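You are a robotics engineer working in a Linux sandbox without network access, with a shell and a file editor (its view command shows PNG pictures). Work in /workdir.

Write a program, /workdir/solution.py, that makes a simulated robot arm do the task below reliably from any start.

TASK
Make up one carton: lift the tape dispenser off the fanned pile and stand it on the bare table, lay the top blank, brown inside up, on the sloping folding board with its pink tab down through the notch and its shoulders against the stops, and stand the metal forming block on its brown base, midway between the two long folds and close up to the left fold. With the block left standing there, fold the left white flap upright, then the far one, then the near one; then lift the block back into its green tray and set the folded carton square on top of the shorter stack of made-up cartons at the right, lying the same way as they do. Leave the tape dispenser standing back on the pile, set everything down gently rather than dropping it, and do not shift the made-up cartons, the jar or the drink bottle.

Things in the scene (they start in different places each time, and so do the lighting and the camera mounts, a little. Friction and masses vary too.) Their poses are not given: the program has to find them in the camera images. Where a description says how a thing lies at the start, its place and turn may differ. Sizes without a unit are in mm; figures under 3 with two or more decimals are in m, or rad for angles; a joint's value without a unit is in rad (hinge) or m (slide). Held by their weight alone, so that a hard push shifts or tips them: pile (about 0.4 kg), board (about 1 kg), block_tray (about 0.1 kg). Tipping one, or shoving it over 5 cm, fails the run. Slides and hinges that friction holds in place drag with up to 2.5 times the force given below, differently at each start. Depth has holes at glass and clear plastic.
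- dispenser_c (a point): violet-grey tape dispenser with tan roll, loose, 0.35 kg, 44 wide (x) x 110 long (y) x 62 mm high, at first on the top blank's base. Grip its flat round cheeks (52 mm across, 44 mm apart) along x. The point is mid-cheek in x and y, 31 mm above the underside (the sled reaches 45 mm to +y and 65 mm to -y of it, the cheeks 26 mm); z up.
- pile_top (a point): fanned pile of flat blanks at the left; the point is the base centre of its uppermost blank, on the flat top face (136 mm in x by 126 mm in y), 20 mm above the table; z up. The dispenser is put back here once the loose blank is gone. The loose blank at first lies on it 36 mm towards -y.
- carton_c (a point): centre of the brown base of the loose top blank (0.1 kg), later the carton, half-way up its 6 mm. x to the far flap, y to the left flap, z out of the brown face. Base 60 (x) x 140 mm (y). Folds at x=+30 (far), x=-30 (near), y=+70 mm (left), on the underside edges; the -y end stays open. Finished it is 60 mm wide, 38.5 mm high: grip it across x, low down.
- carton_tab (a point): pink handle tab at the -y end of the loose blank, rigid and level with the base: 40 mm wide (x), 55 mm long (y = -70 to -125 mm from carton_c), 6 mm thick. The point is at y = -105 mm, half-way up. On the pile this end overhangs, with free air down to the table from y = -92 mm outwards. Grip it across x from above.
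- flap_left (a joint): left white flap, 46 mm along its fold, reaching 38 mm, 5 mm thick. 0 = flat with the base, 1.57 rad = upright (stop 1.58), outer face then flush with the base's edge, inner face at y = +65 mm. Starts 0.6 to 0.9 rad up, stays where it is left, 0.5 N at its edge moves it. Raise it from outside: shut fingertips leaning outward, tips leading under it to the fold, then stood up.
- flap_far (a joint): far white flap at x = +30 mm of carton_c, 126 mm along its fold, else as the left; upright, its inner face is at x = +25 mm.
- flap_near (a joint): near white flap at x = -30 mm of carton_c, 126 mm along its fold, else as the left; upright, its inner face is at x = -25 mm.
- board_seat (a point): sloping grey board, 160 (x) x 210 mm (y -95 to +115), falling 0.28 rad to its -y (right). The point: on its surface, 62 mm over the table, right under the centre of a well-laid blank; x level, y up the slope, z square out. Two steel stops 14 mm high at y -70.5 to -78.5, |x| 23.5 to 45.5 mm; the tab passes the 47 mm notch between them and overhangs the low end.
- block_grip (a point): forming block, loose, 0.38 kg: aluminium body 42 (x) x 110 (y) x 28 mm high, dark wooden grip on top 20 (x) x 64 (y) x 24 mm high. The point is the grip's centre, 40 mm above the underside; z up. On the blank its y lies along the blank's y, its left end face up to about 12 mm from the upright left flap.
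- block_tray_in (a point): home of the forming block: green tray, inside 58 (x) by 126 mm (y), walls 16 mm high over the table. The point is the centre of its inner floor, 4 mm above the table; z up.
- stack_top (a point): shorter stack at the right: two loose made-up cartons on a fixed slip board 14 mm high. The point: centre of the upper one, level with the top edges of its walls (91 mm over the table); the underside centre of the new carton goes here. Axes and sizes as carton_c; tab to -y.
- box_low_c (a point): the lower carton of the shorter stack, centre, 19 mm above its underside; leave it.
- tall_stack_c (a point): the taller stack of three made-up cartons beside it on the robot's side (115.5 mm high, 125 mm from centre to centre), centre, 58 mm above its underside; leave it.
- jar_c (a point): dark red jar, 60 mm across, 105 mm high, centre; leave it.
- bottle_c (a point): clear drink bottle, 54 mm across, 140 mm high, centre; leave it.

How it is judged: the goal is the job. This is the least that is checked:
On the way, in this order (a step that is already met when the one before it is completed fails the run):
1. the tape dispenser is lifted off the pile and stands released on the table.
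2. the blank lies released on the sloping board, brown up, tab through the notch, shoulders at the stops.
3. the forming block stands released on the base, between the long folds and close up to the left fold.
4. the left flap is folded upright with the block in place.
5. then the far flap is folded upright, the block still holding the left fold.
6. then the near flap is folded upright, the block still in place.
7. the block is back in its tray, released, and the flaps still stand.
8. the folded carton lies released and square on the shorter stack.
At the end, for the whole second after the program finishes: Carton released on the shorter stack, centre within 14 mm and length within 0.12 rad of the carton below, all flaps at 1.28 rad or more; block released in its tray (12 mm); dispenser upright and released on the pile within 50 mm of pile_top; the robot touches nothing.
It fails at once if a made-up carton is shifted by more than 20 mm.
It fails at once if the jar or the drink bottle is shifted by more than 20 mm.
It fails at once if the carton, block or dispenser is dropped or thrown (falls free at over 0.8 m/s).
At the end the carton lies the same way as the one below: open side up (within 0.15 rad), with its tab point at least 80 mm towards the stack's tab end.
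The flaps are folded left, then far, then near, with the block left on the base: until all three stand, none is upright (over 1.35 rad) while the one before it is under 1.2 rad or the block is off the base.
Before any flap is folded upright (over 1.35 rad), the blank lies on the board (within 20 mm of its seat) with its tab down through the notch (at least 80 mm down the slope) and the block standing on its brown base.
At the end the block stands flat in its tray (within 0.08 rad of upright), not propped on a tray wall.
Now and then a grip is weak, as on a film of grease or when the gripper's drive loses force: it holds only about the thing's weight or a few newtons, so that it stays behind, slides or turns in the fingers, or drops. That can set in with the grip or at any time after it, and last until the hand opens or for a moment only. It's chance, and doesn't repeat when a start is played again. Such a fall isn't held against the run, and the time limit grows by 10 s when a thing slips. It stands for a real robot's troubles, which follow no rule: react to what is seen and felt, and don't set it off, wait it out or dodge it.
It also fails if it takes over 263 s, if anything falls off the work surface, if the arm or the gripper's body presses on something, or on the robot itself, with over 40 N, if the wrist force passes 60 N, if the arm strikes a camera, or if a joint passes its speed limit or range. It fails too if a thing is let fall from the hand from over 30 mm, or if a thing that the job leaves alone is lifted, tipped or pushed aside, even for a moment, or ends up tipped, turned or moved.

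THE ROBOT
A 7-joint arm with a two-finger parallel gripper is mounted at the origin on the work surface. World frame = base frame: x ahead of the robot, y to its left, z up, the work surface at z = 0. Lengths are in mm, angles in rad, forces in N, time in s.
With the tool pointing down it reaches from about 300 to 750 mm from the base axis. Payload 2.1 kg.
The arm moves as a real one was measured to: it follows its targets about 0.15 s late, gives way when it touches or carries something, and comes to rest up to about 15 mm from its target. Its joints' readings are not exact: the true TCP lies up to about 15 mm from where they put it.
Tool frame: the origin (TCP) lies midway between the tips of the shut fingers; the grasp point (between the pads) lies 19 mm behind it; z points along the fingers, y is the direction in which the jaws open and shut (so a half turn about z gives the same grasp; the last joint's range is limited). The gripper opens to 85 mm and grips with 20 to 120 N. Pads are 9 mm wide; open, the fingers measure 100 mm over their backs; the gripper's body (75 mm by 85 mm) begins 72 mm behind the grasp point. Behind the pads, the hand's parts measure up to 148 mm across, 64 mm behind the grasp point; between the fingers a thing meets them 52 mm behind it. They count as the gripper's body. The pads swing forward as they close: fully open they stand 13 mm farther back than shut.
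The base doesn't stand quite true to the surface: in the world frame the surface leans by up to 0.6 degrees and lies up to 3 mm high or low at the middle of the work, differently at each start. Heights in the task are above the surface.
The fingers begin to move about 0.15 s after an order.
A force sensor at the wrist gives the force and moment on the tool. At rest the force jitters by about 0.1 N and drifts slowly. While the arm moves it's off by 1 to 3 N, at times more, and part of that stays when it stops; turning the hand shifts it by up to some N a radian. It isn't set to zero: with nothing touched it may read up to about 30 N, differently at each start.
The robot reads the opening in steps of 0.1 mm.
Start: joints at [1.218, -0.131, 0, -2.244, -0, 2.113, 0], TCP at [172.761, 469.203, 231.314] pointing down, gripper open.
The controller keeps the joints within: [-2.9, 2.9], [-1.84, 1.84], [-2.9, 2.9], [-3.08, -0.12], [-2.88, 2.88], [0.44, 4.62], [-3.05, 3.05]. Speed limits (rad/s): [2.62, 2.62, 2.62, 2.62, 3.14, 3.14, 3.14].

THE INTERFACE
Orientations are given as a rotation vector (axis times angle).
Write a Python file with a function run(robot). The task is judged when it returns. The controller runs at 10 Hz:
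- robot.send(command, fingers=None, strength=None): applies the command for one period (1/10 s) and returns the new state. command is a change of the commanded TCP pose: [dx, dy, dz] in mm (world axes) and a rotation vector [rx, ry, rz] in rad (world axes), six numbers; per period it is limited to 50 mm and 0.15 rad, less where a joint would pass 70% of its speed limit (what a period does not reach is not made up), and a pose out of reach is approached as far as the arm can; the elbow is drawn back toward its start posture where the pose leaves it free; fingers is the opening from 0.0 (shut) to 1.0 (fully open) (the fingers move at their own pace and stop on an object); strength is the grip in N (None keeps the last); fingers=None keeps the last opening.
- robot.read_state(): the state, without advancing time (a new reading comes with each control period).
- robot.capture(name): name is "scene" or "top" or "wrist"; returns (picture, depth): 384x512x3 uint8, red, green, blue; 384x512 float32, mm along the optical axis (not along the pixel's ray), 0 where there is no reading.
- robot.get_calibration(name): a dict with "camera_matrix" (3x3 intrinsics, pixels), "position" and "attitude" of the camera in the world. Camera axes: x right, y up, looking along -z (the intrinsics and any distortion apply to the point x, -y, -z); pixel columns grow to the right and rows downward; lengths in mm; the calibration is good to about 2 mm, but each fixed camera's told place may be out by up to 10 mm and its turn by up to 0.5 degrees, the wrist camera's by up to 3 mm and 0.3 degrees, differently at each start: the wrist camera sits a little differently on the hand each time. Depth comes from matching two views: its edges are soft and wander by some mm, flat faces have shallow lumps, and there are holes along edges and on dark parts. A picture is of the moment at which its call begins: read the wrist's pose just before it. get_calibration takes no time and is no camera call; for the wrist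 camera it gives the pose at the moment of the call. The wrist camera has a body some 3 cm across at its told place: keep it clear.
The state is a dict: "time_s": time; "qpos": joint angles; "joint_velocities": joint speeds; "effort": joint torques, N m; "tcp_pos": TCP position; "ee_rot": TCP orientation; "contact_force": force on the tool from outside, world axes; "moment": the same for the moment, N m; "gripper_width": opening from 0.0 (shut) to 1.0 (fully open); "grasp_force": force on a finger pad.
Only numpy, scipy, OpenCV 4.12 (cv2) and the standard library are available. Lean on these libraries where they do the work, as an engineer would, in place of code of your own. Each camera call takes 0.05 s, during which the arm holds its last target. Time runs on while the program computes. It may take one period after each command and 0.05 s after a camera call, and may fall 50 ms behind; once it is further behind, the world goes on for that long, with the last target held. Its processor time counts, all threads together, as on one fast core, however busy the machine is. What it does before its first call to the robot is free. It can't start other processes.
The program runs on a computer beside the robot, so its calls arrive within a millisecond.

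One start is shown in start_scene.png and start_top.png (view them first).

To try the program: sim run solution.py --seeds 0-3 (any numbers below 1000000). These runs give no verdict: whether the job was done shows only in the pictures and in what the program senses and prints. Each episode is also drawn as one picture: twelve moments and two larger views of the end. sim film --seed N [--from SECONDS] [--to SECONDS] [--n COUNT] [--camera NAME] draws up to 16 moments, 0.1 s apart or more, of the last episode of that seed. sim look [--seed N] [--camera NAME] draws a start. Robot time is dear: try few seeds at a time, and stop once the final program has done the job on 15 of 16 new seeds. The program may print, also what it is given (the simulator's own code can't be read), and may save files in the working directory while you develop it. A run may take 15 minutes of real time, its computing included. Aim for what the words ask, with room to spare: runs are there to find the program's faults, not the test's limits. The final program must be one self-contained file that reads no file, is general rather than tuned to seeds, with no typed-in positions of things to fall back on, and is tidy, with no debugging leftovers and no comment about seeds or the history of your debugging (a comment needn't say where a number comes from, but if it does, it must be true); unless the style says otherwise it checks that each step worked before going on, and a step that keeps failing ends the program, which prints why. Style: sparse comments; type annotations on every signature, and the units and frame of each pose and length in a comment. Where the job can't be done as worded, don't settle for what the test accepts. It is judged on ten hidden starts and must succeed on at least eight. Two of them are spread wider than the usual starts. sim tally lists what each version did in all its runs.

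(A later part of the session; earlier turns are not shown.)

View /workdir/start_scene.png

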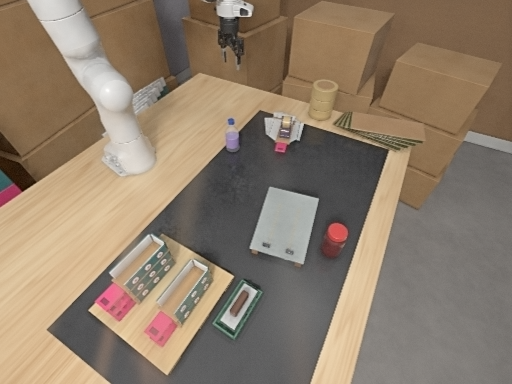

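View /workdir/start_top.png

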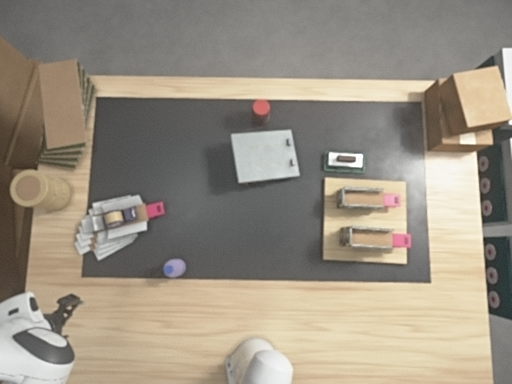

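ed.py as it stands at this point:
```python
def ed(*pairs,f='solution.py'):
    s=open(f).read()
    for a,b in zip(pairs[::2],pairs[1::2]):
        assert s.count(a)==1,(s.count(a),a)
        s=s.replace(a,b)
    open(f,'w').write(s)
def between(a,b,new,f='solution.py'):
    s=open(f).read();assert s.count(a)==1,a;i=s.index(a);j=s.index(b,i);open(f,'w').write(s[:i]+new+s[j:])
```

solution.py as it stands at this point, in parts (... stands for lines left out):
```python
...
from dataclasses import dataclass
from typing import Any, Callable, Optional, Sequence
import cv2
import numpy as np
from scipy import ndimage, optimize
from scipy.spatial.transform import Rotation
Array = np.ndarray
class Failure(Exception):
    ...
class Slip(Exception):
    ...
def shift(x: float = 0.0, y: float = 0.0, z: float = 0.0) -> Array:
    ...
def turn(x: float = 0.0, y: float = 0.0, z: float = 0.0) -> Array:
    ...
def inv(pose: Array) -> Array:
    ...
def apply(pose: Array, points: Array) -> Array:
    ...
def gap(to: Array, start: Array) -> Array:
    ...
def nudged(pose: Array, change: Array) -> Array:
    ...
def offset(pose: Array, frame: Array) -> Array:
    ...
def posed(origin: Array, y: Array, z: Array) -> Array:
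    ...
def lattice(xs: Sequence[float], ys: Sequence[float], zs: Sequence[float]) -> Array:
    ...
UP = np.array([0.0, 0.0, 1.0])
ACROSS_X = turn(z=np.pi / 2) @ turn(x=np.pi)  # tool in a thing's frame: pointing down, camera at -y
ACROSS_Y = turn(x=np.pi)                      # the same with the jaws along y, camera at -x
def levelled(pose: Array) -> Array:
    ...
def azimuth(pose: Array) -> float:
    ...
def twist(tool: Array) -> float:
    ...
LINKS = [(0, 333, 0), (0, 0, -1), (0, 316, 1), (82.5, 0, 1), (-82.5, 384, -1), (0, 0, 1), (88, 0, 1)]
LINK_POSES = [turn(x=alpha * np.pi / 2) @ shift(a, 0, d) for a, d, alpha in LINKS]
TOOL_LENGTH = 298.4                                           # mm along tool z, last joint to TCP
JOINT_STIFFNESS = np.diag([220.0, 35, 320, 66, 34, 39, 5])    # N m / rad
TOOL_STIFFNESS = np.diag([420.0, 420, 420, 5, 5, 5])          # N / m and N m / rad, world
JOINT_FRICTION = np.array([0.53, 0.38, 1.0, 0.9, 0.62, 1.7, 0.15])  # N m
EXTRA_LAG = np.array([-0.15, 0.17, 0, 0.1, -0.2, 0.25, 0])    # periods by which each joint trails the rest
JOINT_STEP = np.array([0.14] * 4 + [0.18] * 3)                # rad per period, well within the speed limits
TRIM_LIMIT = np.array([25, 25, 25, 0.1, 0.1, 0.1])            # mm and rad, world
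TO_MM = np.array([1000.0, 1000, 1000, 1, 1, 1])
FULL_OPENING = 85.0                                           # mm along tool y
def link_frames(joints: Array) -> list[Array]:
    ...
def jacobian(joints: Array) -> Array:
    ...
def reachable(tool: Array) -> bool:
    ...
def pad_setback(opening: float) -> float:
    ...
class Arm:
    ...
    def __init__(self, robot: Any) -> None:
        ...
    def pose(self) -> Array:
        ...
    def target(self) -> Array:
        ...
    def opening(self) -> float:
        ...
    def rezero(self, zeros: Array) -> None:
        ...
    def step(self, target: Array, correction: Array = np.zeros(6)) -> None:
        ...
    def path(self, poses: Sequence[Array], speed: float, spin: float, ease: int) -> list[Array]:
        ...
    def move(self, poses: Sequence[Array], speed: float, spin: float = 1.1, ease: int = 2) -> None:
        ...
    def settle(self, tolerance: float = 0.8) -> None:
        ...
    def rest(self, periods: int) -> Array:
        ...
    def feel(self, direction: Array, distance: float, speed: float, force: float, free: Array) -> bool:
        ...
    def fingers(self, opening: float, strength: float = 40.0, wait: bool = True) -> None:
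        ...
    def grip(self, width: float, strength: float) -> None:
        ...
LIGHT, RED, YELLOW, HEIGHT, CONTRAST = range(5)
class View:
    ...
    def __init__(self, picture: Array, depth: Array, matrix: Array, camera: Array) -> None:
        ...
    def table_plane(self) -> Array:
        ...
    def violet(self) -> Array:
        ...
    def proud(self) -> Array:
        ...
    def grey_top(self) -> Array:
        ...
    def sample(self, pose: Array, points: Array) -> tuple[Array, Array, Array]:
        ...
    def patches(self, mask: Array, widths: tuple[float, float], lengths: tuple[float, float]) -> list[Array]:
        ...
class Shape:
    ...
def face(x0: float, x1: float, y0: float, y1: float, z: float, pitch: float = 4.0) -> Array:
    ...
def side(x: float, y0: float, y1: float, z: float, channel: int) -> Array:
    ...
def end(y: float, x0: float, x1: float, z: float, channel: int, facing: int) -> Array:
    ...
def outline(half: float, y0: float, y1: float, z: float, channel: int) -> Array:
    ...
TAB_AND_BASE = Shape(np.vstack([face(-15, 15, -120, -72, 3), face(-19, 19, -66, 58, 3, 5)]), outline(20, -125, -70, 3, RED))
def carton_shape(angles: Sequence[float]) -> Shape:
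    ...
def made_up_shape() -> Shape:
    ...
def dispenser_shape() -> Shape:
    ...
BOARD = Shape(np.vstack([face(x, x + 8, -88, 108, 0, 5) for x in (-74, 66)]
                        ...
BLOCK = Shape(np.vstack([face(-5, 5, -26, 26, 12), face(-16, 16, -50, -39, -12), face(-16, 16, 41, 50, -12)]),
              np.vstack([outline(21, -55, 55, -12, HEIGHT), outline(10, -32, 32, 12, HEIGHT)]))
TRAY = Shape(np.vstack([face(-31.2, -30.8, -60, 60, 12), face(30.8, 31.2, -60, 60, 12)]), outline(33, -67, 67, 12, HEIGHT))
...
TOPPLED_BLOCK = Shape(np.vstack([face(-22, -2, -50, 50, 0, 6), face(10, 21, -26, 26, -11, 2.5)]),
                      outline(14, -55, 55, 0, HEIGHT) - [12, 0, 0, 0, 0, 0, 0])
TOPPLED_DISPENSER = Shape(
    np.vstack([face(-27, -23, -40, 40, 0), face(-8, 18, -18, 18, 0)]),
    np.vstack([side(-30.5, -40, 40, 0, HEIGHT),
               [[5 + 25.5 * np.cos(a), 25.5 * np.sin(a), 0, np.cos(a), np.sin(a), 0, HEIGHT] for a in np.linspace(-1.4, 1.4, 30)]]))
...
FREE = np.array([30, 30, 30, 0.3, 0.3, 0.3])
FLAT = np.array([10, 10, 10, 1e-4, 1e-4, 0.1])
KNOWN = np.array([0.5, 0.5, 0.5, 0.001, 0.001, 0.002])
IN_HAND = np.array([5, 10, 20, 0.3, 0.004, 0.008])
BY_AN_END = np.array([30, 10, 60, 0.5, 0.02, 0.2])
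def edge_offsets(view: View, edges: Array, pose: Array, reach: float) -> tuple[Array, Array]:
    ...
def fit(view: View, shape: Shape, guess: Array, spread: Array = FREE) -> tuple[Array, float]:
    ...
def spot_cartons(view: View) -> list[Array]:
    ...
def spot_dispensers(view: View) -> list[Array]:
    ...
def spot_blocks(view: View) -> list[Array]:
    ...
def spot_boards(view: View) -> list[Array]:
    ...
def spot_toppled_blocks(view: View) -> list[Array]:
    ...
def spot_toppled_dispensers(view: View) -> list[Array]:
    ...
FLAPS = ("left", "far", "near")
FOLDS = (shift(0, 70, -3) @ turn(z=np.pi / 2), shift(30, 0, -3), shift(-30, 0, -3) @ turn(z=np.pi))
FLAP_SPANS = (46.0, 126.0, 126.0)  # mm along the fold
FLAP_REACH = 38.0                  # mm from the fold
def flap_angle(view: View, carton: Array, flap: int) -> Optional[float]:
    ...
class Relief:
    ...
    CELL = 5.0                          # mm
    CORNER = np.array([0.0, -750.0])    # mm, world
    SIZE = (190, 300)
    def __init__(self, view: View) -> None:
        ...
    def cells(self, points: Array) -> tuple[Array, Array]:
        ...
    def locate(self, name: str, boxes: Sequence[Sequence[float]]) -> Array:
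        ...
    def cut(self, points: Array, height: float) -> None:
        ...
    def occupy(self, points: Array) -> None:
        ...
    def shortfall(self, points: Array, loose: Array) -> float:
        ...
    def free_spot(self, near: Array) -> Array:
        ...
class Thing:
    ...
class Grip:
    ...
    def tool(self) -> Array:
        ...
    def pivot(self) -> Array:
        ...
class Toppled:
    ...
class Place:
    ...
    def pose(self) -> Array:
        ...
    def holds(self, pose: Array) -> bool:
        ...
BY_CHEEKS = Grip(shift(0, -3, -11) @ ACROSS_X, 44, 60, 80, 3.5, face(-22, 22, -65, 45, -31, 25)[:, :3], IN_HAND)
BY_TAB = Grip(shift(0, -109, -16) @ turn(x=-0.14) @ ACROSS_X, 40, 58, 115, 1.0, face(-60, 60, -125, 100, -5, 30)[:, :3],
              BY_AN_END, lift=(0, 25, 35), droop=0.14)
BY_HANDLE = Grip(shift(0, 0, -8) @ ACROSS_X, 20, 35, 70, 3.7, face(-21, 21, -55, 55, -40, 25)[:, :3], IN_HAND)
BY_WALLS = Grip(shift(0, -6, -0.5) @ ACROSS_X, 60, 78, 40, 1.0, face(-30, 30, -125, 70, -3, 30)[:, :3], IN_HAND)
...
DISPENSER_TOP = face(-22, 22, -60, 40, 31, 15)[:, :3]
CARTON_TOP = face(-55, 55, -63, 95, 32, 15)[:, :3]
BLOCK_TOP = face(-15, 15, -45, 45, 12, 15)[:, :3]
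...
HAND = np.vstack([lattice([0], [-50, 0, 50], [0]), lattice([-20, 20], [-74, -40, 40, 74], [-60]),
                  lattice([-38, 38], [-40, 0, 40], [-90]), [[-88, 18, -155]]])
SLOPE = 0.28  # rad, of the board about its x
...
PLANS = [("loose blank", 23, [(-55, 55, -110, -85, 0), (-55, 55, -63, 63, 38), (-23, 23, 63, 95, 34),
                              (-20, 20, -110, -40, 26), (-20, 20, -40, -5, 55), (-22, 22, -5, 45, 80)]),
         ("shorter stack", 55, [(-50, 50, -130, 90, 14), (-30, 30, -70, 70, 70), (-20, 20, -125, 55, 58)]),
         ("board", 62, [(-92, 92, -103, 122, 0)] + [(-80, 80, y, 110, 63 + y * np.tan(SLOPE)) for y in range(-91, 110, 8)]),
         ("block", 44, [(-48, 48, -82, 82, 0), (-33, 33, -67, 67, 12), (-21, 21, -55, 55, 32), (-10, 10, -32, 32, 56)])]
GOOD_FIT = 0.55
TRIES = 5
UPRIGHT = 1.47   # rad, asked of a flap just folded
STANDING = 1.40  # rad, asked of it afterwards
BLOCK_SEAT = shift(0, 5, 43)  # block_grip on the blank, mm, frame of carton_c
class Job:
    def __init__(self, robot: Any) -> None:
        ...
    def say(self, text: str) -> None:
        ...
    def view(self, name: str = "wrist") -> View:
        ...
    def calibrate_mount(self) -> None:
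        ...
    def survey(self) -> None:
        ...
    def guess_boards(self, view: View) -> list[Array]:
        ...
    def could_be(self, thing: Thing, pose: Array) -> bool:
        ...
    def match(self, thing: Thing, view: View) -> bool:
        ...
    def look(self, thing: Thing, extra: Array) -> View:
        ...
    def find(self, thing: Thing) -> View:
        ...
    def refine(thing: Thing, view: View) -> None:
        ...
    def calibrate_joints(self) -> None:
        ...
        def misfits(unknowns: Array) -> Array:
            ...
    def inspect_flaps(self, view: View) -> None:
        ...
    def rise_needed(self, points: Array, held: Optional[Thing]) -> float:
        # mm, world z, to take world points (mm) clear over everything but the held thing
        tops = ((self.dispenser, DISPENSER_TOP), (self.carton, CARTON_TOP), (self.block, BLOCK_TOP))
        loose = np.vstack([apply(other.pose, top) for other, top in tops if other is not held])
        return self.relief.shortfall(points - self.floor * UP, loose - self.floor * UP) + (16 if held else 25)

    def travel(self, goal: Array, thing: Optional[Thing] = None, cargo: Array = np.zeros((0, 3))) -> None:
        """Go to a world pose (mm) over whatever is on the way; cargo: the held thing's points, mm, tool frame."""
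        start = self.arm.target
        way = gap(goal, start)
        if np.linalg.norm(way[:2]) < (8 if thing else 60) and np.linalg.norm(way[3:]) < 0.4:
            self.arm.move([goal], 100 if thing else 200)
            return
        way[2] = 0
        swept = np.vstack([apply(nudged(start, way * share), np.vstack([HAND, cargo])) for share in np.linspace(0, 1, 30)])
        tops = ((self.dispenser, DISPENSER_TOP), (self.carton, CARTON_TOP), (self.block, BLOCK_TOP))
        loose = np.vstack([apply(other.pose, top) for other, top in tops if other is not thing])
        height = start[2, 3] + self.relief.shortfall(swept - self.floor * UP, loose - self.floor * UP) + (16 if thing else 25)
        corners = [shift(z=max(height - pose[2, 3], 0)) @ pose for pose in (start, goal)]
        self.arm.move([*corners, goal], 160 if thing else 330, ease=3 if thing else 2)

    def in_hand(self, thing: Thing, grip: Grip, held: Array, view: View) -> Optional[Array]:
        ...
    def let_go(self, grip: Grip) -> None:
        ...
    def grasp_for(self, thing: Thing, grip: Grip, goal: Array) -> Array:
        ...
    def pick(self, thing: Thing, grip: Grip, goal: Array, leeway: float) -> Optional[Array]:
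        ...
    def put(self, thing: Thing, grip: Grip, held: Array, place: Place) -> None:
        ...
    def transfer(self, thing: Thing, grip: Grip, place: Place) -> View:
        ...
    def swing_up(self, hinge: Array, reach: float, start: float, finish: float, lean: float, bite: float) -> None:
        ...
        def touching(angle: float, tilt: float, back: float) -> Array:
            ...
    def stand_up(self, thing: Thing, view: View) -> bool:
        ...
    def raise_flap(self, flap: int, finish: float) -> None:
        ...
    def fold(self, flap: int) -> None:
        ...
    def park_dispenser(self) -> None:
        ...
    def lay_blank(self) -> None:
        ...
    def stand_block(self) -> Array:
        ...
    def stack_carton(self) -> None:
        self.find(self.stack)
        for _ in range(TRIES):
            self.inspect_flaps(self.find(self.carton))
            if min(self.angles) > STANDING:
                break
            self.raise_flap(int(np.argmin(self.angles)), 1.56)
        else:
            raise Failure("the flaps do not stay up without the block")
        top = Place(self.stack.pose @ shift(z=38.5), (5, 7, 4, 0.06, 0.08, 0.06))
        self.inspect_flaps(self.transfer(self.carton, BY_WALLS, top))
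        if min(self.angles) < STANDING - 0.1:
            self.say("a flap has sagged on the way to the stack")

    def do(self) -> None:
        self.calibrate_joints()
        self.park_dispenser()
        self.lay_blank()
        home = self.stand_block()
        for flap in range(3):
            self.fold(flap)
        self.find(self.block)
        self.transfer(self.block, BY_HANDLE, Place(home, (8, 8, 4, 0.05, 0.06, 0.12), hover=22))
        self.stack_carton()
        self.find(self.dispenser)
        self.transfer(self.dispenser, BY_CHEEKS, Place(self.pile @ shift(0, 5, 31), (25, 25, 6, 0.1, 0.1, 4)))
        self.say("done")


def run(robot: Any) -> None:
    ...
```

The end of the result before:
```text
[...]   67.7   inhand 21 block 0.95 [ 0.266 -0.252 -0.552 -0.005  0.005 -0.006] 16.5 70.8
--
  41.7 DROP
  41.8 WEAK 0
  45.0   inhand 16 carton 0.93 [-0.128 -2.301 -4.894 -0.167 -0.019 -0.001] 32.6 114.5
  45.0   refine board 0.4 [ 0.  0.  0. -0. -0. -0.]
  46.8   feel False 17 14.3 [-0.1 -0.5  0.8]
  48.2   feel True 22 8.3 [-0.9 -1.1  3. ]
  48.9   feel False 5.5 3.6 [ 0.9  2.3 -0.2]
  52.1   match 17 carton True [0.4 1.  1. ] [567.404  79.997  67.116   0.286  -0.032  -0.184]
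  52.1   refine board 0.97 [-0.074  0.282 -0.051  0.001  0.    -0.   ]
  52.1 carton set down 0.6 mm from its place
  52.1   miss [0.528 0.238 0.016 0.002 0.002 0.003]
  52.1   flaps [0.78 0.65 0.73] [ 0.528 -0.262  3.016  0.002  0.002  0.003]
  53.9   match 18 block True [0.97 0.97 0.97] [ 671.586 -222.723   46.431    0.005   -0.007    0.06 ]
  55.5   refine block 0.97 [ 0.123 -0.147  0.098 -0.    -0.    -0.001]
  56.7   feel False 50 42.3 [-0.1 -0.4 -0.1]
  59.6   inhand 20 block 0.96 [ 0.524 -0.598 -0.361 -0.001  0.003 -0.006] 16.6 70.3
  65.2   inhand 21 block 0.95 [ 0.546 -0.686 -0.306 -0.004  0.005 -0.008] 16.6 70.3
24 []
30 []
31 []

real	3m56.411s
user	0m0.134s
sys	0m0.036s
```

```bash
cd /workdir; python3 - <<'E'
from ed import *
ed('''        if min(self.angles) < STANDING - 0.1:
            self.say("a flap has sagged on the way to the stack")
''','','''        self.say("done")''','''        if min(self.angles) < STANDING:
            raise Failure("all is in place, but a flap of the stacked carton no longer stands")
        self.say("done")''',
'''        tops = ((self.dispenser, DISPENSER_TOP), (self.carton, CARTON_TOP), (self.block, BLOCK_TOP))
        loose = np.vstack([apply(other.pose, top) for other, top in tops if other is not thing])
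        height = start[2, 3] + self.relief.shortfall(swept - self.floor * UP, loose - self.floor * UP) + (16 if thing else 25)
''','''        height = start[2, 3] + self.rise_needed(swept, thing)  # mm, world
''')
E
wc solution.py; awk 'length>125{print FILENAME":"FNR": "length}' solution.py; sed -n '95,250p' solution.py
```

```bash
cd /workdir; sed -n '/^class Relief/,/    def pick/p' solution.py; sed -n '/    def raise_flap/,$p' solution.py
```

```text
 1163  7729 60442 solution.py
solution.py:325: 127
solution.py:427: 132


def twist(tool: Array) -> float:
    # rad that the last joint must turn from mid-range for this world pose
    return float((np.arctan2(tool[1, 0], tool[0, 0]) - azimuth(tool) + np.pi) % (2 * np.pi) - np.pi)


# ---------------------------------------------------------------- arm

# modified Denavit-Hartenberg rows: a (mm), d (mm), alpha (quarter turns)
LINKS = [(0, 333, 0), (0, 0, -1), (0, 316, 1), (82.5, 0, 1), (-82.5, 384, -1), (0, 0, 1), (88, 0, 1)]
LINK_POSES = [turn(x=alpha * np.pi / 2) @ shift(a, 0, d) for a, d, alpha in LINKS]
TOOL_LENGTH = 298.4                                           # mm along tool z, last joint to TCP
JOINT_STIFFNESS = np.diag([220.0, 35, 320, 66, 34, 39, 5])    # N m / rad
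TOOL_STIFFNESS = np.diag([420.0, 420, 420, 5, 5, 5])          # N / m and N m / rad, world
JOINT_FRICTION = np.array([0.53, 0.38, 1.0, 0.9, 0.62, 1.7, 0.15])  # N m
EXTRA_LAG = np.array([-0.15, 0.17, 0, 0.1, -0.2, 0.25, 0])    # periods by which each joint trails the rest
JOINT_STEP = np.array([0.14] * 4 + [0.18] * 3)                # rad per period, well within the speed limits
TRIM_LIMIT = np.array([25, 25, 25, 0.1, 0.1, 0.1])            # mm and rad, world
TO_MM = np.array([1000.0, 1000, 1000, 1, 1, 1])
FULL_OPENING = 85.0                                           # mm along tool y


def link_frames(joints: Array) -> list[Array]:
    # world poses, mm, of the seven joints and then the TCP
    frames = [np.eye(4)]
    for link, cos, sin in zip(LINK_POSES, np.cos(joints), np.sin(joints)):
        frames.append(frames[-1] @ link @ [[cos, -sin, 0, 0], [sin, cos, 0, 0], [0, 0, 1, 0], [0, 0, 0, 1]])
    return frames[1:] + [frames[-1] @ shift(z=TOOL_LENGTH)]


def jacobian(joints: Array) -> Array:
    # TCP motion, m and rad (world), per rad
    frames = np.array(link_frames(joints))
    axes = frames[:-1, :3, 2]
    return np.c_[np.cross(axes, frames[-1, :3, 3] - frames[:-1, :3, 3]) / 1000, axes].T


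def reachable(tool: Array) -> bool:
    # tool: world pose; the elbow's range bounds the shoulder-to-wrist distance (mm)
    axis = tool[:3, 2]
    flange = tool[:3, 3] - TOOL_LENGTH * axis - LINKS[0][1] * UP
    along = flange @ axis
    across = np.linalg.norm(flange - along * axis) - LINKS[6][0]
    return bool(222 < np.hypot(along, across) < 705)


def pad_setback(opening: float) -> float:
    # mm along tool z by which the fingertips stand behind the TCP at this opening (mm)
    return float(56.9 - np.sqrt(57.15 ** 2 - (opening / 2 - 5.8) ** 2))


class Arm:
    """Follows TCP poses (world, mm), making up for joint friction and sag."""

    def __init__(self, robot: Any) -> None:
        self.robot = robot
        self.state = robot.read_state()
        self.zeros = np.zeros(7)              # rad to add to the joints' readings
        self.sent = self.pose                 # commanded pose, world
        self.targets = [self.pose] * 3        # the latest wanted poses, world
        self.trim = np.zeros(6)               # integrated error, mm and rad, world
        self.rub = np.zeros(7)                # share of each joint's friction being offset
        self.load = 0.0                       # N carried
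        self.held_width: Optional[float] = None  # mm along tool y

    @property
    def pose(self) -> Array:
        return link_frames(self.state["qpos"] + self.zeros)[-1]

    @property
    def target(self) -> Array:
        return self.targets[-1]

    @property
    def opening(self) -> float:
        return self.state["gripper_width"] * FULL_OPENING

    def rezero(self, zeros: Array) -> None:
        before = self.pose
        self.zeros = zeros
        change = self.pose @ inv(before)  # mm, world
        self.sent, self.targets = change @ self.sent, [change @ target for target in self.targets]

    def step(self, target: Array, correction: Array = np.zeros(6)) -> None:
        # target: world pose, mm; correction: an error to take out at once, mm and rad, world
        jac = jacobian(self.state["qpos"])
        to_joints = np.linalg.pinv(jac) / TO_MM
        motion = to_joints @ gap(target, self.target)
        self.rub = np.clip(self.rub + (motion + to_joints @ correction) / 0.0008, -1, 1)
        self.trim = np.clip(self.trim + correction, -TRIM_LIMIT, TRIM_LIMIT)
        torque = JOINT_FRICTION * self.rub + jac[2] * self.load
        give = np.linalg.solve(JOINT_STIFFNESS + jac.T @ TOOL_STIFFNESS @ jac, torque) + EXTRA_LAG * motion
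        wanted = nudged(target, jac @ give * TO_MM + self.trim)
        self.state = self.robot.send(gap(wanted, self.sent))
        self.sent = wanted
        self.targets = self.targets[1:] + [target]
        recent = gap(self.targets[1], self.targets[0])
        pace = np.linalg.norm(recent[:3]) + 200 * np.linalg.norm(recent[3:])  # mm per period
        if pace > 0.2:
            error = 0.75 * gap(self.targets[0], self.pose) + 0.25 * gap(self.targets[1], self.pose)
            self.trim += 0.2 * error / (1 + (pace / 9) ** 2)
        if self.held_width is not None and self.opening < self.held_width - 9:
            raise Slip("it left the fingers")

    def path(self, poses: Sequence[Array], speed: float, spin: float, ease: int) -> list[Array]:
        # a pose per period through world poses (mm) at mm/s and rad/s, smoothed over `ease` periods either side
        knots = []
        for pose in [self.target, *poses]:
            _, pitch, roll = Rotation.from_matrix((pose @ ACROSS_Y)[:3, :3]).as_euler("ZYX")
            knots.append(np.r_[pose[:3, 3], azimuth(pose) + twist(pose), pitch, roll])
        legs = np.diff(knots, axis=0)
        spans = np.maximum(np.linalg.norm(legs[:, :3] * [1, 1, 1.5], axis=1) / speed,
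                           np.linalg.norm(legs[:, 3:] * [1, 1.5, 1.5], axis=1) / spin)
        times = np.r_[0, np.cumsum(spans + 1e-6)]
        ticks = np.arange(1 - 2 * ease, np.ceil(times[-1] * 10) + 2 * ease + 1) / 10
        window = np.bartlett(2 * ease + 3)[1:-1] / (ease + 1)
        path = [np.convolve(np.interp(ticks, times, column), window, "valid") for column in np.transpose(knots)]
        return [shift(*row[:3]) @ turn(z=row[3]) @ turn(y=row[4]) @ turn(x=row[5]) @ ACROSS_Y for row in np.transpose(path)]

    def move(self, poses: Sequence[Array], speed: float, spin: float = 1.1, ease: int = 2) -> None:
        # world poses, mm
        for pose in self.path(poses, speed, spin, ease):
            start, motion = self.target, gap(pose, self.target)
            turns = np.linalg.pinv(jacobian(self.state["qpos"])) @ (motion / TO_MM)
            parts = min(int(np.max(np.abs(turns) / JOINT_STEP)) + 1, 4)
            for part in range(1, parts + 1):
                self.step(nudged(start, motion * part / parts))

    def settle(self, tolerance: float = 0.8) -> None:
        # tolerance: mm, world
        for _ in range(3):
            self.step(self.target)
        for _ in range(5):
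            miss = gap(self.target, self.pose)
            if np.linalg.norm(miss[:3]) < tolerance and np.linalg.norm(miss[3:]) < tolerance / 80:
                return
            self.step(self.target, 0.6 * miss)
            self.step(self.target)
            self.step(self.target)

    def rest(self, periods: int) -> Array:
        # holds the command; returns the mean force, N, world
        forces = []
        for _ in range(periods):
            self.state = self.robot.send(np.zeros(6))
            forces.append(self.state["contact_force"])
        return np.mean(forces, axis=0)

    def feel(self, direction: Array, distance: float, speed: float, force: float, free: Array) -> bool:
        """Advance (mm, mm/s, world) until the force against the motion has risen by `force` over `free`."""
        start = self.target
        for travelled in np.linspace(0, distance, max(int(distance / speed * 10), 1) + 1)[1:]:
            self.step(shift(*direction * travelled) @ start)
            if (free - self.state["contact_force"]) @ direction > force:
                lead = gap(self.target, self.pose)[:3] @ direction
```

```text
class Relief:
    """Heights (mm over the table) on a grid over the world's x and y."""
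    CELL = 5.0                          # mm
    CORNER = np.array([0.0, -750.0])    # mm, world
    SIZE = (190, 300)

    def __init__(self, view: View) -> None:
        height = cv2.medianBlur(np.nan_to_num(view.height).astype(np.float32), 3)
        keep = (np.abs(view.height - height) < 15) & (height > -15) & (height < 190)
        self.heights = np.zeros(self.SIZE, np.float32)
        np.maximum.at(self.heights, self.cells(view.points[keep]), height[keep])
        table = np.zeros(self.SIZE, bool)
        table[self.cells(view.points[keep & (height < 6)])] = True
        self.bare = ndimage.binary_closing(table) & (self.heights < 8)
        # of the clear bottle only the cap gives depth, so tall things are widened
        tall = ndimage.maximum_filter(np.where(self.heights > 132, self.heights, 0), 7)
        self.heights = np.maximum(self.heights, tall)

    def cells(self, points: Array) -> tuple[Array, Array]:
        # points: mm, world
        index = np.clip(((points[..., :2] - self.CORNER) / self.CELL).astype(int), 0, np.array(self.SIZE) - 1)
        return index[..., 0], index[..., 1]

    def locate(self, name: str, boxes: Sequence[Sequence[float]]) -> Array:
        """World pose (mm, at z = 0) of the best match to boxes x0, x1, y0, y1, height (mm, thing's frame)."""
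        span = np.arange(-32, 33) * self.CELL
        grid = np.stack(np.meshgrid(span, span, [0.0], indexing="ij"), -1)[:, :, 0]
        matches = []
        for yaw in np.arange(-0.8, 0.81, 0.05):
            x, y, _ = np.moveaxis(apply(turn(z=-yaw), grid), -1, 0)
            model = np.full(x.shape, -1, np.float32)
            for x0, x1, y0, y1, height in boxes:
                model[(x >= x0) & (x <= x1) & (y >= y0) & (y <= y1)] = height
            mask = (model >= 0).astype(np.float32)
            cost, _, (column, row), _ = cv2.minMaxLoc(cv2.matchTemplate(self.heights, model, cv2.TM_SQDIFF, mask=mask))
            matches.append((np.sqrt(cost / mask.sum()), row, column, yaw))
        error, row, column, yaw = min(matches)
        if error > 30:
            raise Failure(f"the top camera does not show the {name}")
        return shift(*(np.array([row, column]) + 32.5) * self.CELL + self.CORNER) @ turn(z=yaw)

    def cut(self, points: Array, height: float) -> None:
        # lowers the surroundings of the points (mm, world) to this height, mm over the table
        region = np.zeros(self.SIZE, bool)
        region[self.cells(points)] = True
        region = ndimage.maximum_filter(region, 7) & (self.heights < 100)
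        self.heights[region] = np.minimum(self.heights[region], height)

    def occupy(self, points: Array) -> None:
        # points: mm, world
        self.bare[self.cells(points)] = False

    def shortfall(self, points: Array, loose: Array) -> float:
        """Mm by which points must rise to clear all within 25 mm, `loose` too; both: world x, y, z over the table."""
        heights = self.heights.copy()
        np.maximum.at(heights, self.cells(loose), loose[:, 2])
        return float(np.max(ndimage.maximum_filter(heights, 11)[self.cells(points)] - points[:, 2]))

    def free_spot(self, near: Array) -> Array:
        # a bare place (x, y: mm, world) with room for the hand, close to `near`
        room = ndimage.distance_transform_edt(self.bare) * self.CELL
        headroom = ndimage.distance_transform_edt(self.heights < 70) * self.CELL
        places = (np.moveaxis(np.indices(self.SIZE), 0, -1) + 0.5) * self.CELL + self.CORNER
        radius = np.linalg.norm(places, axis=2)
        cost = np.linalg.norm(places - near[:2], axis=2) + 10 * (np.maximum(95 - room, 0) + np.maximum(135 - headroom, 0))
        cost[(radius < 380) | (radius > 700) | (places[..., 0] < 280) | (room < 70)] = np.inf
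        if np.isinf(cost.min()):
            raise Failure("no bare place on the table for the dispenser")
        return places[np.unravel_index(cost.argmin(), cost.shape)]


# ---------------------------------------------------------------- the job

@dataclass(eq=False)
class Thing:
    name: str
    shape: Shape
    spot: Callable[[View], list[Array]]
    viewpoint: Array  # tool pose for a look, mm, thing's frame
    pose: Array       # where it was last known to be, mm, world
    toppled: Optional["Toppled"] = None


@dataclass
class Grip:
    tips: Array       # fingertips' pose, mm, thing's frame
    width: float      # mm along tool y, closed on the thing
    opening: float    # mm along tool y, to approach and let go
    strength: float   # N
    weight: float     # N
    underside: Array  # points, mm, thing's frame
    spread: Array     # play in the fingers, mm and rad, thing's frame
    lift: tuple[float, float, float] = (0, 0, 20)  # before the grip is checked, mm, thing's frame
    droop: float = 0.08  # rad that the thing may turn in a sound grip

    @property
    def tool(self) -> Array:
        # TCP pose, mm, thing's frame
        return self.tips @ shift(z=pad_setback(self.width))

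    @property
    def pivot(self) -> Array:
        # between the pads, mm, thing's frame
        return shift(y=self.tips[1, 3])


@dataclass
class Toppled:
    """A thing lying on its side."""
    thing: Thing
    grip: Grip
    hinge: Array  # the edge over which it tips upright: pose, mm, in the lying thing's frame
    edge: tuple[float, float]  # the edge to lift: mm, x and z in the hinge's frame


@dataclass
class Place:
    local: Array             # wanted pose, mm, in the support's frame, or the world if there is none
    limits: Sequence[float]  # how far off a thing may be: mm and rad, in that pose's frame
    support: Optional[Thing] = None
    hover: float = 20.0      # mm along its z from which a thing is lowered
    slide: float = 0.0       # mm along its -y that a thing is slid once it is down
    run_in: float = 0.0      # mm along its y from which it is brought in lengthwise, to trail if it swings down

    @property
    def pose(self) -> Array:
        # mm, world
        return self.support.pose @ self.local if self.support else self.local

    def holds(self, pose: Array) -> bool:
        # pose: mm, world
        return bool(np.all(np.abs(offset(pose, self.pose)) < self.limits))


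BY_CHEEKS = Grip(shift(0, -3, -11) @ ACROSS_X, 44, 60, 80, 3.5, face(-22, 22, -65, 45, -31, 25)[:, :3], IN_HAND)
BY_TAB = Grip(shift(0, -109, -16) @ turn(x=-0.14) @ ACROSS_X, 40, 58, 115, 1.0, face(-60, 60, -125, 100, -5, 30)[:, :3],
              BY_AN_END, lift=(0, 25, 35), droop=0.14)
BY_HANDLE = Grip(shift(0, 0, -8) @ ACROSS_X, 20, 35, 70, 3.7, face(-21, 21, -55, 55, -40, 25)[:, :3], IN_HAND)
BY_WALLS = Grip(shift(0, -6, -0.5) @ ACROSS_X, 60, 78, 40, 1.0, face(-30, 30, -125, 70, -3, 30)[:, :3], IN_HAND)

# the tops of the things that get moved: points, mm, each in its own frame
DISPENSER_TOP = face(-22, 22, -60, 40, 31, 15)[:, :3]
CARTON_TOP = face(-55, 55, -63, 95, 32, 15)[:, :3]
BLOCK_TOP = face(-15, 15, -45, 45, 12, 15)[:, :3]

# the hand's outermost points, mm, tool frame: fingertips, knuckles, body, camera
HAND = np.vstack([lattice([0], [-50, 0, 50], [0]), lattice([-20, 20], [-74, -40, 40, 74], [-60]),
                  lattice([-38, 38], [-40, 0, 40], [-90]), [[-88, 18, -155]]])
SLOPE = 0.28  # rad, of the board about its x
# seen from above: name, the origin's height, boxes x0, x1, y0, y1, height (mm, thing's frame and over the table)
PLANS = [("loose blank", 23, [(-55, 55, -110, -85, 0), (-55, 55, -63, 63, 38), (-23, 23, 63, 95, 34),
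                              (-20, 20, -110, -40, 26), (-20, 20, -40, -5, 55), (-22, 22, -5, 45, 80)]),
         ("shorter stack", 55, [(-50, 50, -130, 90, 14), (-30, 30, -70, 70, 70), (-20, 20, -125, 55, 58)]),
         ("board", 62, [(-92, 92, -103, 122, 0)] + [(-80, 80, y, 110, 63 + y * np.tan(SLOPE)) for y in range(-91, 110, 8)]),
         ("block", 44, [(-48, 48, -82, 82, 0), (-33, 33, -67, 67, 12), (-21, 21, -55, 55, 32), (-10, 10, -32, 32, 56)])]
GOOD_FIT = 0.55
TRIES = 5
UPRIGHT = 1.47   # rad, asked of a flap just folded
STANDING = 1.40  # rad, asked of it afterwards
BLOCK_SEAT = shift(0, 5, 43)  # block_grip on the blank, mm, frame of carton_c


class Job:
    def __init__(self, robot: Any) -> None:
        self.robot = robot
        self.arm = Arm(robot)
        self.mount = np.eye(4)  # correction of the wrist camera's told pose, mm, tool frame
        self.angles = [0.75] * 3
        self.floor = 0.0        # the table's world z, mm, roughly
        self.table_z = 0.0      # the same under the thing last looked at
        self.calibrate_mount()
        self.survey()

    def say(self, text: str) -> None:
        print(f"{self.arm.state['time_s']:6.1f} s  {text}")

    # -- looking

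    def view(self, name: str = "wrist") -> View:
        self.arm.state = self.robot.read_state()
        told = self.robot.get_calibration(name)
        camera = shift(*told["position"]) @ turn(*told["attitude"])
        if name == "wrist":
            reading = shift(*self.arm.state["tcp_pos"]) @ turn(*self.arm.state["ee_rot"])
            camera = self.arm.pose @ self.mount @ inv(reading) @ camera
        return View(*self.robot.capture(name), np.asarray(told["camera_matrix"]), camera)

    def calibrate_mount(self) -> None:
        """Find how the wrist camera sits from where it sees the open hand."""
        view = self.view()
        self.floor = float(np.nanmedian(view.points[..., 2] - view.height))
        x, y, z = apply(inv(self.arm.pose), view.points.reshape(-1, 3)).T  # mm, tool frame
        pads = [(np.abs(x) < 15) & (np.abs(sign * y - 47) < 12) & (np.abs(z + 37) < 11) for sign in (-1, 1)]
        palm = (np.abs(y) < 15) & (z < -50)
        if min(part.sum() for part in (*pads, palm)) < 50:
            raise Failure("the wrist camera does not see the fingers")
        seen = [np.mean([np.percentile(x[pad], 15) for pad in pads]),
                (np.percentile(y[pads[0]], 88) + np.percentile(y[pads[1]], 12)) / 2, np.percentile(z[palm], 90)]
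        self.mount = shift(*np.clip(np.array([-7.9, 0, -94.8]) - seen, -4, 4))

    def survey(self) -> None:
        """Rough world poses (mm) of everything, from the top camera."""
        self.relief = Relief(self.view("top"))
        blank, stack, board, block = (self.relief.locate(name, boxes) @ shift(z=self.floor + height)
                                      for name, height, boxes in PLANS)
        self.relief.cut(apply(blank, CARTON_TOP), 22)
        self.relief.cut(apply(block, BLOCK_TOP), 18)
        self.pile = blank @ shift(0, 36, -3)  # pile_top, mm, world
        self.carton = Thing("carton", carton_shape(self.angles), spot_cartons, shift(-18, 8, 115) @ ACROSS_X, blank)
        self.stack = Thing("shorter stack", made_up_shape(), spot_cartons, shift(-10, 0, 85) @ ACROSS_X, stack)
        self.dispenser = Thing("dispenser", dispenser_shape(), spot_dispensers, shift(-18, 10, 80) @ ACROSS_X,
                               blank @ shift(0, 20, 34))
        self.board = Thing("board", BOARD, self.guess_boards, shift(-18, 30, 150) @ ACROSS_X, board @ turn(x=SLOPE))
        self.block = Thing("block", BLOCK, spot_blocks, shift(-18, 25, 70) @ ACROSS_X, block)
        above = shift(-18, 25, 90) @ ACROSS_X
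        self.block.toppled = Toppled(
            Thing("toppled block", TOPPLED_BLOCK, spot_toppled_blocks, above, block),
            Grip(shift(z=-26) @ ACROSS_X, 52, 70, 80, 3.7, face(-26, 26, -55, 55, -42, 25)[:, :3], IN_HAND),
            shift(-26, 0, -42), (52, 31))
        self.dispenser.toppled = Toppled(
            Thing("toppled dispenser", TOPPLED_DISPENSER, spot_toppled_dispensers, above, blank),
            Grip(shift(z=-32) @ ACROSS_X, 62, 80, 80, 3.5, face(-31, 31, -65, 65, -44, 25)[:, :3], IN_HAND),
            shift(-31, 0, -44), (62, 44))

    def guess_boards(self, view: View) -> list[Array]:
        # world poses, mm; a board with the blank on it is sought around its last place
        return spot_boards(view) or [shift(*step) @ self.board.pose for step in lattice([-20, 0, 20], [-20, 0, 20], [0])]

    def could_be(self, thing: Thing, pose: Array) -> bool:
        """Whether a world pose (mm) can be this thing's, and is not that of another like it."""
        x, y, z = offset(pose, self.stack.pose)[:3]  # mm, stack's frame
        short, tall = (abs(x - centre) < 35 and abs(y) < 35 and z < top for centre, top in ((0, 10), (-125, 50)))
        if thing is self.stack:
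            return short and z > -15
        on_pile = offset(pose, self.pile)
        return thing is not self.carton or not (short or tall or np.hypot(*on_pile[:2]) < 15 and on_pile[2] < 0)

    def match(self, thing: Thing, view: View) -> bool:
        """Update the thing's pose if the view shows it."""
        fits = [fit(view, thing.shape, guess) for guess in [*thing.spot(view), thing.pose]]
        scores = [score * self.could_be(thing, pose) for pose, score in fits]
        if max(scores) > GOOD_FIT:
            thing.pose = fits[int(np.argmax(scores))][0]
        return max(scores) > GOOD_FIT

    def look(self, thing: Thing, extra: Array) -> View:
        # extra: change of the viewpoint, mm, world
        frame = thing.pose if thing.pose[2, 2] > 0.93 else levelled(thing.pose)
        if abs(twist(frame @ thing.viewpoint)) > 2.8:
            frame = frame @ turn(z=np.pi)
        self.arm.fingers(FULL_OPENING, wait=False)
        self.travel(extra @ frame @ thing.viewpoint)
        self.arm.rest(3)
        view = self.view()
        self.table_z = float(view.table @ [*thing.pose[:2, 3], 1])
        return view

    def find(self, thing: Thing) -> View:
        """Measure the thing from close by; search for it, and stand it up, if need be."""
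        for x, y in ((0, 0), (0, 0), (0, 120), (0, -120), (-100, 0), (0, 0)):  # mm, world
            before = thing.pose
            view = self.look(thing, np.eye(4))
            if self.match(thing, view):
                moved = gap(thing.pose, before)
                if np.linalg.norm(moved[:3]) < 35 and np.linalg.norm(moved[3:]) < 0.35:
                    return view
            elif not self.stand_up(thing, view):
                view = self.look(thing, shift(x, y, 110))
                if not self.match(thing, view):
                    self.stand_up(thing, view)
        raise Failure(f"cannot find the {thing.name} lying so that it can be gripped")

    @staticmethod
    def refine(thing: Thing, view: View) -> None:
        pose, score = fit(view, thing.shape, thing.pose, KNOWN)
        if score > GOOD_FIT:
            thing.pose = pose

    def calibrate_joints(self) -> None:
        """Fit the joints' zeros so that the table and the things on it agree between viewpoints."""
        arm = self.arm
        # changes of the usual viewpoints, mm, thing's frame
        tour = [(self.carton, np.eye(4)), (self.board, np.eye(4)), (self.stack, shift(z=20)),
                (self.board, shift(40, -20, 10) @ turn(z=-1.4)), (self.board, shift(30, 20, 80) @ turn(x=-0.35)),
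                (self.carton, shift(20, -80, 70))]
        sightings, tables = [], []  # with the joints' readings: poses and points, mm, tool frame
        for thing, change in tour:
            view = self.look(thing, thing.pose @ change @ inv(thing.pose))
            if self.match(thing, view):
                sightings.append((arm.state["qpos"], thing, inv(arm.pose) @ thing.pose))
            spots = view.points[np.abs(view.height) < 3, :2].mean(axis=0) + [[100, 0], [-50, 87], [-50, -87]]
            tables.append((arm.state["qpos"], apply(inv(arm.pose), np.c_[spots, spots @ view.table[:2] + view.table[2]])))

        def misfits(unknowns: Array) -> Array:
            # joint zeros (rad), camera mount (mm, rad, tool frame) and table plane (mm, world), against their spreads
            zeros, mount, table = unknowns[:7], nudged(np.eye(4), unknowns[7:13]), unknowns[13:]
            rows = [unknowns / np.r_[[0.02] * 6, 0.05, [0.6] * 3, [0.003] * 3, 0.01, 0.01, 3]]
            first = {}
            for joints, thing, local in sightings:
                pose = link_frames(joints + zeros)[-1] @ mount @ local
                rows.append(gap(pose, first.setdefault(thing, pose)) / [0.6, 0.6, 0.6, 0.01, 0.015, 0.006])
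            for joints, local in tables:
                x, y, z = apply(link_frames(joints + zeros)[-1] @ mount, local).T
                rows.append((z - (x - 520) * table[0] - y * table[1] - table[2]) / 0.4)
            return np.concatenate(rows)

        result = optimize.least_squares(misfits, np.zeros(16), x_scale="jac", loss="soft_l1", f_scale=2, max_nfev=25)
        if len(sightings) < 5 or np.percentile(np.abs(result.fun), 85) > 3:
            raise Failure("the wrist camera's views do not agree, so the arm cannot be calibrated")
        arm.rezero(result.x[:7])
        mount = nudged(np.eye(4), result.x[7:13])
        self.mount, self.floor = mount @ self.mount, float(result.x[15])
        for joints, thing, local in reversed(sightings):
            thing.pose = link_frames(joints + arm.zeros)[-1] @ mount @ local

    def inspect_flaps(self, view: View) -> None:
        for flap in range(3):
            angle = flap_angle(view, self.carton.pose, flap)
            if angle is not None:
                self.angles[flap] = angle
        self.carton.shape = made_up_shape() if min(self.angles) > 1.2 else carton_shape(self.angles)

    # -- moving things

    def rise_needed(self, points: Array, held: Optional[Thing]) -> float:
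        # mm, world z, to take world points (mm) clear over everything but the held thing
        tops = ((self.dispenser, DISPENSER_TOP), (self.carton, CARTON_TOP), (self.block, BLOCK_TOP))
        loose = np.vstack([apply(other.pose, top) for other, top in tops if other is not held])
        return self.relief.shortfall(points - self.floor * UP, loose - self.floor * UP) + (16 if held else 25)

    def travel(self, goal: Array, thing: Optional[Thing] = None, cargo: Array = np.zeros((0, 3))) -> None:
        """Go to a world pose (mm) over whatever is on the way; cargo: the held thing's points, mm, tool frame."""
        start = self.arm.target
        way = gap(goal, start)
        if np.linalg.norm(way[:2]) < (8 if thing else 60) and np.linalg.norm(way[3:]) < 0.4:
            self.arm.move([goal], 100 if thing else 200)
            return
        way[2] = 0
        swept = np.vstack([apply(nudged(start, way * share), np.vstack([HAND, cargo])) for share in np.linspace(0, 1, 30)])
        height = start[2, 3] + self.rise_needed(swept, thing)  # mm, world
        corners = [shift(z=max(height - pose[2, 3], 0)) @ pose for pose in (start, goal)]
        self.arm.move([*corners, goal], 160 if thing else 330, ease=3 if thing else 2)

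    def in_hand(self, thing: Thing, grip: Grip, held: Array, view: View) -> Optional[Array]:
        """The thing's pose (mm, tool frame) if it is seen in the fingers; `held` is what it was."""
        for swing in (0, -0.2, 0.2, -0.4, 0.4, -0.6, 0.6):
            guess = self.arm.pose @ held @ grip.pivot @ turn(x=swing) @ inv(grip.pivot)
            pose, score = fit(view, thing.shape, guess, grip.spread)
            if score > GOOD_FIT:
                return inv(self.arm.pose) @ pose
        return None

    def let_go(self, grip: Grip) -> None:
        arm = self.arm
        arm.held_width = None
        arm.fingers(grip.opening)
        arm.load = 0.0
        arm.move([arm.target @ shift(z=-55)], 120)

    def grasp_for(self, thing: Thing, grip: Grip, goal: Array) -> Array:
        """The TCP pose (mm, thing's frame) that suits the thing as it lies and its goal (mm, world)."""
        pitch = np.arcsin(thing.pose[2, 1])
        ridge = apply(self.board.pose, lattice(np.linspace(-80, 80, 17), [115], [0]))  # the board's high edge, mm, world
        for lean in (0, 0.1, 0.2, 0.3):
            tool = grip.pivot @ turn(x=np.clip(pitch, -0.35, 0.45) - pitch - lean) @ inv(grip.pivot) @ grip.tool
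            x, y, z = apply(inv(thing.pose @ tool), ridge).T
            if not np.any((np.abs(x + 14) < 20) & (np.abs(y) < 78) & (z < 0)):
                break
        if apply(thing.pose @ tool, HAND[:3])[:, 2].min() < self.table_z + 1:
            # so close to the table, the jaws are kept level and just clear of it
            grasp = thing.pose @ tool
            tool = tool @ turn(x=-np.arctan(grasp[2, 1] / grasp[2, 2]))
            tool = tool @ shift(z=min(grasp[2, 3] + pad_setback(grip.width) - self.table_z - 1, 0))
        tools = [tool, tool @ turn(z=np.pi)]
        return tools[int(np.argmin([max(abs(twist(thing.pose @ t)), abs(twist(goal @ t)), 2.8) for t in tools]))]

    def pick(self, thing: Thing, grip: Grip, goal: Array, leeway: float) -> Optional[Array]:
    def raise_flap(self, flap: int, finish: float) -> None:
        start = self.angles[flap]
        self.swing_up(self.carton.pose @ FOLDS[flap], FLAP_REACH, start, finish, 0.3 if flap else 0.45, 3 * (start < 0.3))
        lookout = shift(65, 0, 105) @ ACROSS_Y if flap else shift(-18, 45, 125) @ ACROSS_X  # mm, frame of carton_c
        self.arm.move([shift(*self.carton.pose[:3, 2] * 60) @ self.arm.target, self.carton.pose @ lookout], 220)
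        self.arm.rest(3)

    def fold(self, flap: int) -> None:
        for attempt in range(TRIES):
            self.raise_flap(flap, (1.54 if flap else 1.59) + 0.03 * attempt)
            view = self.view()
            under_block = inv(self.block.pose) @ self.carton.pose
            if not self.match(self.block, view):
                raise Failure("the block is no longer seen on the blank")
            # the block hides the folds, so it gives the blank's turn and the tab gives its place
            self.carton.pose, score = fit(view, TAB_AND_BASE, self.block.pose @ under_block, KNOWN)
            if score < GOOD_FIT or np.any(np.abs(offset(self.block.pose, self.carton.pose @ BLOCK_SEAT)[:3]) > 8):
                raise Failure("the block has left its place on the blank")
            self.inspect_flaps(view)
            self.say(f"{FLAPS[flap]} flap at {self.angles[flap]:.2f} rad")
            if self.angles[flap] > UPRIGHT:
                return
        raise Failure(f"the {FLAPS[flap]} flap will not stand upright")

    # -- the steps

    def park_dispenser(self) -> None:
        self.pile = self.carton.pose @ shift(0, 36, -3)
        self.relief.occupy(apply(levelled(self.board.pose), face(-25, 25, 110, 360, 0, 10)[:, :3]))  # the blank's way in
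        parking = self.pile @ shift(z=11)  # dispenser_c on the table, mm, world
        parking[:2, 3] = self.relief.free_spot(self.pile[:3, 3]) + 10 * self.pile[:2, 1]
        self.find(self.dispenser)
        self.transfer(self.dispenser, BY_CHEEKS, Place(parking, (30, 30, 10, 0.12, 0.12, 4)))
        self.relief.occupy(apply(self.dispenser.pose, DISPENSER_TOP))

    def lay_blank(self) -> None:
        self.inspect_flaps(self.find(self.carton))
        seat = Place(shift(0, -0.5, 3), (5, 3, 3, 0.04, 0.05, 0.05), self.board, hover=25, slide=4, run_in=285)
        self.inspect_flaps(self.transfer(self.carton, BY_TAB, seat))

    def stand_block(self) -> Array:
        # returns the block's home: world pose of block_grip, mm
        view = self.find(self.block)
        tray, score = fit(view, TRAY, self.block.pose @ shift(z=-40), FLAT)
        home = tray @ shift(z=40) if score > GOOD_FIT else self.block.pose
        seat = Place(BLOCK_SEAT, (2.5, 4, 3, 0.05, 0.06, 0.03), self.carton, hover=30)
        self.inspect_flaps(self.transfer(self.block, BY_HANDLE, seat))
        return home

    def stack_carton(self) -> None:
        self.find(self.stack)
        for _ in range(TRIES):
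            self.inspect_flaps(self.find(self.carton))
            if min(self.angles) > STANDING:
                break
            self.raise_flap(int(np.argmin(self.angles)), 1.56)
        else:
            raise Failure("the flaps do not stay up without the block")
        top = Place(self.stack.pose @ shift(z=38.5), (5, 7, 4, 0.06, 0.08, 0.06))
        self.inspect_flaps(self.transfer(self.carton, BY_WALLS, top))

    def do(self) -> None:
        self.calibrate_joints()
        self.park_dispenser()
        self.lay_blank()
        home = self.stand_block()
        for flap in range(3):
            self.fold(flap)
        self.find(self.block)
        self.transfer(self.block, BY_HANDLE, Place(home, (8, 8, 4, 0.05, 0.06, 0.12), hover=22))
        self.stack_carton()
        self.find(self.dispenser)
        self.transfer(self.dispenser, BY_CHEEKS, Place(self.pile @ shift(0, 5, 31), (25, 25, 6, 0.1, 0.1, 4)))
        if min(self.angles) < STANDING:
            raise Failure("all is in place, but a flap of the stacked carton no longer stands")
        self.say("done")


def run(robot: Any) -> None:
    cv2.setNumThreads(1)
    try:
        Job(robot).do()
    except Failure as failure:
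        print(f"Stopped: {failure}")
```

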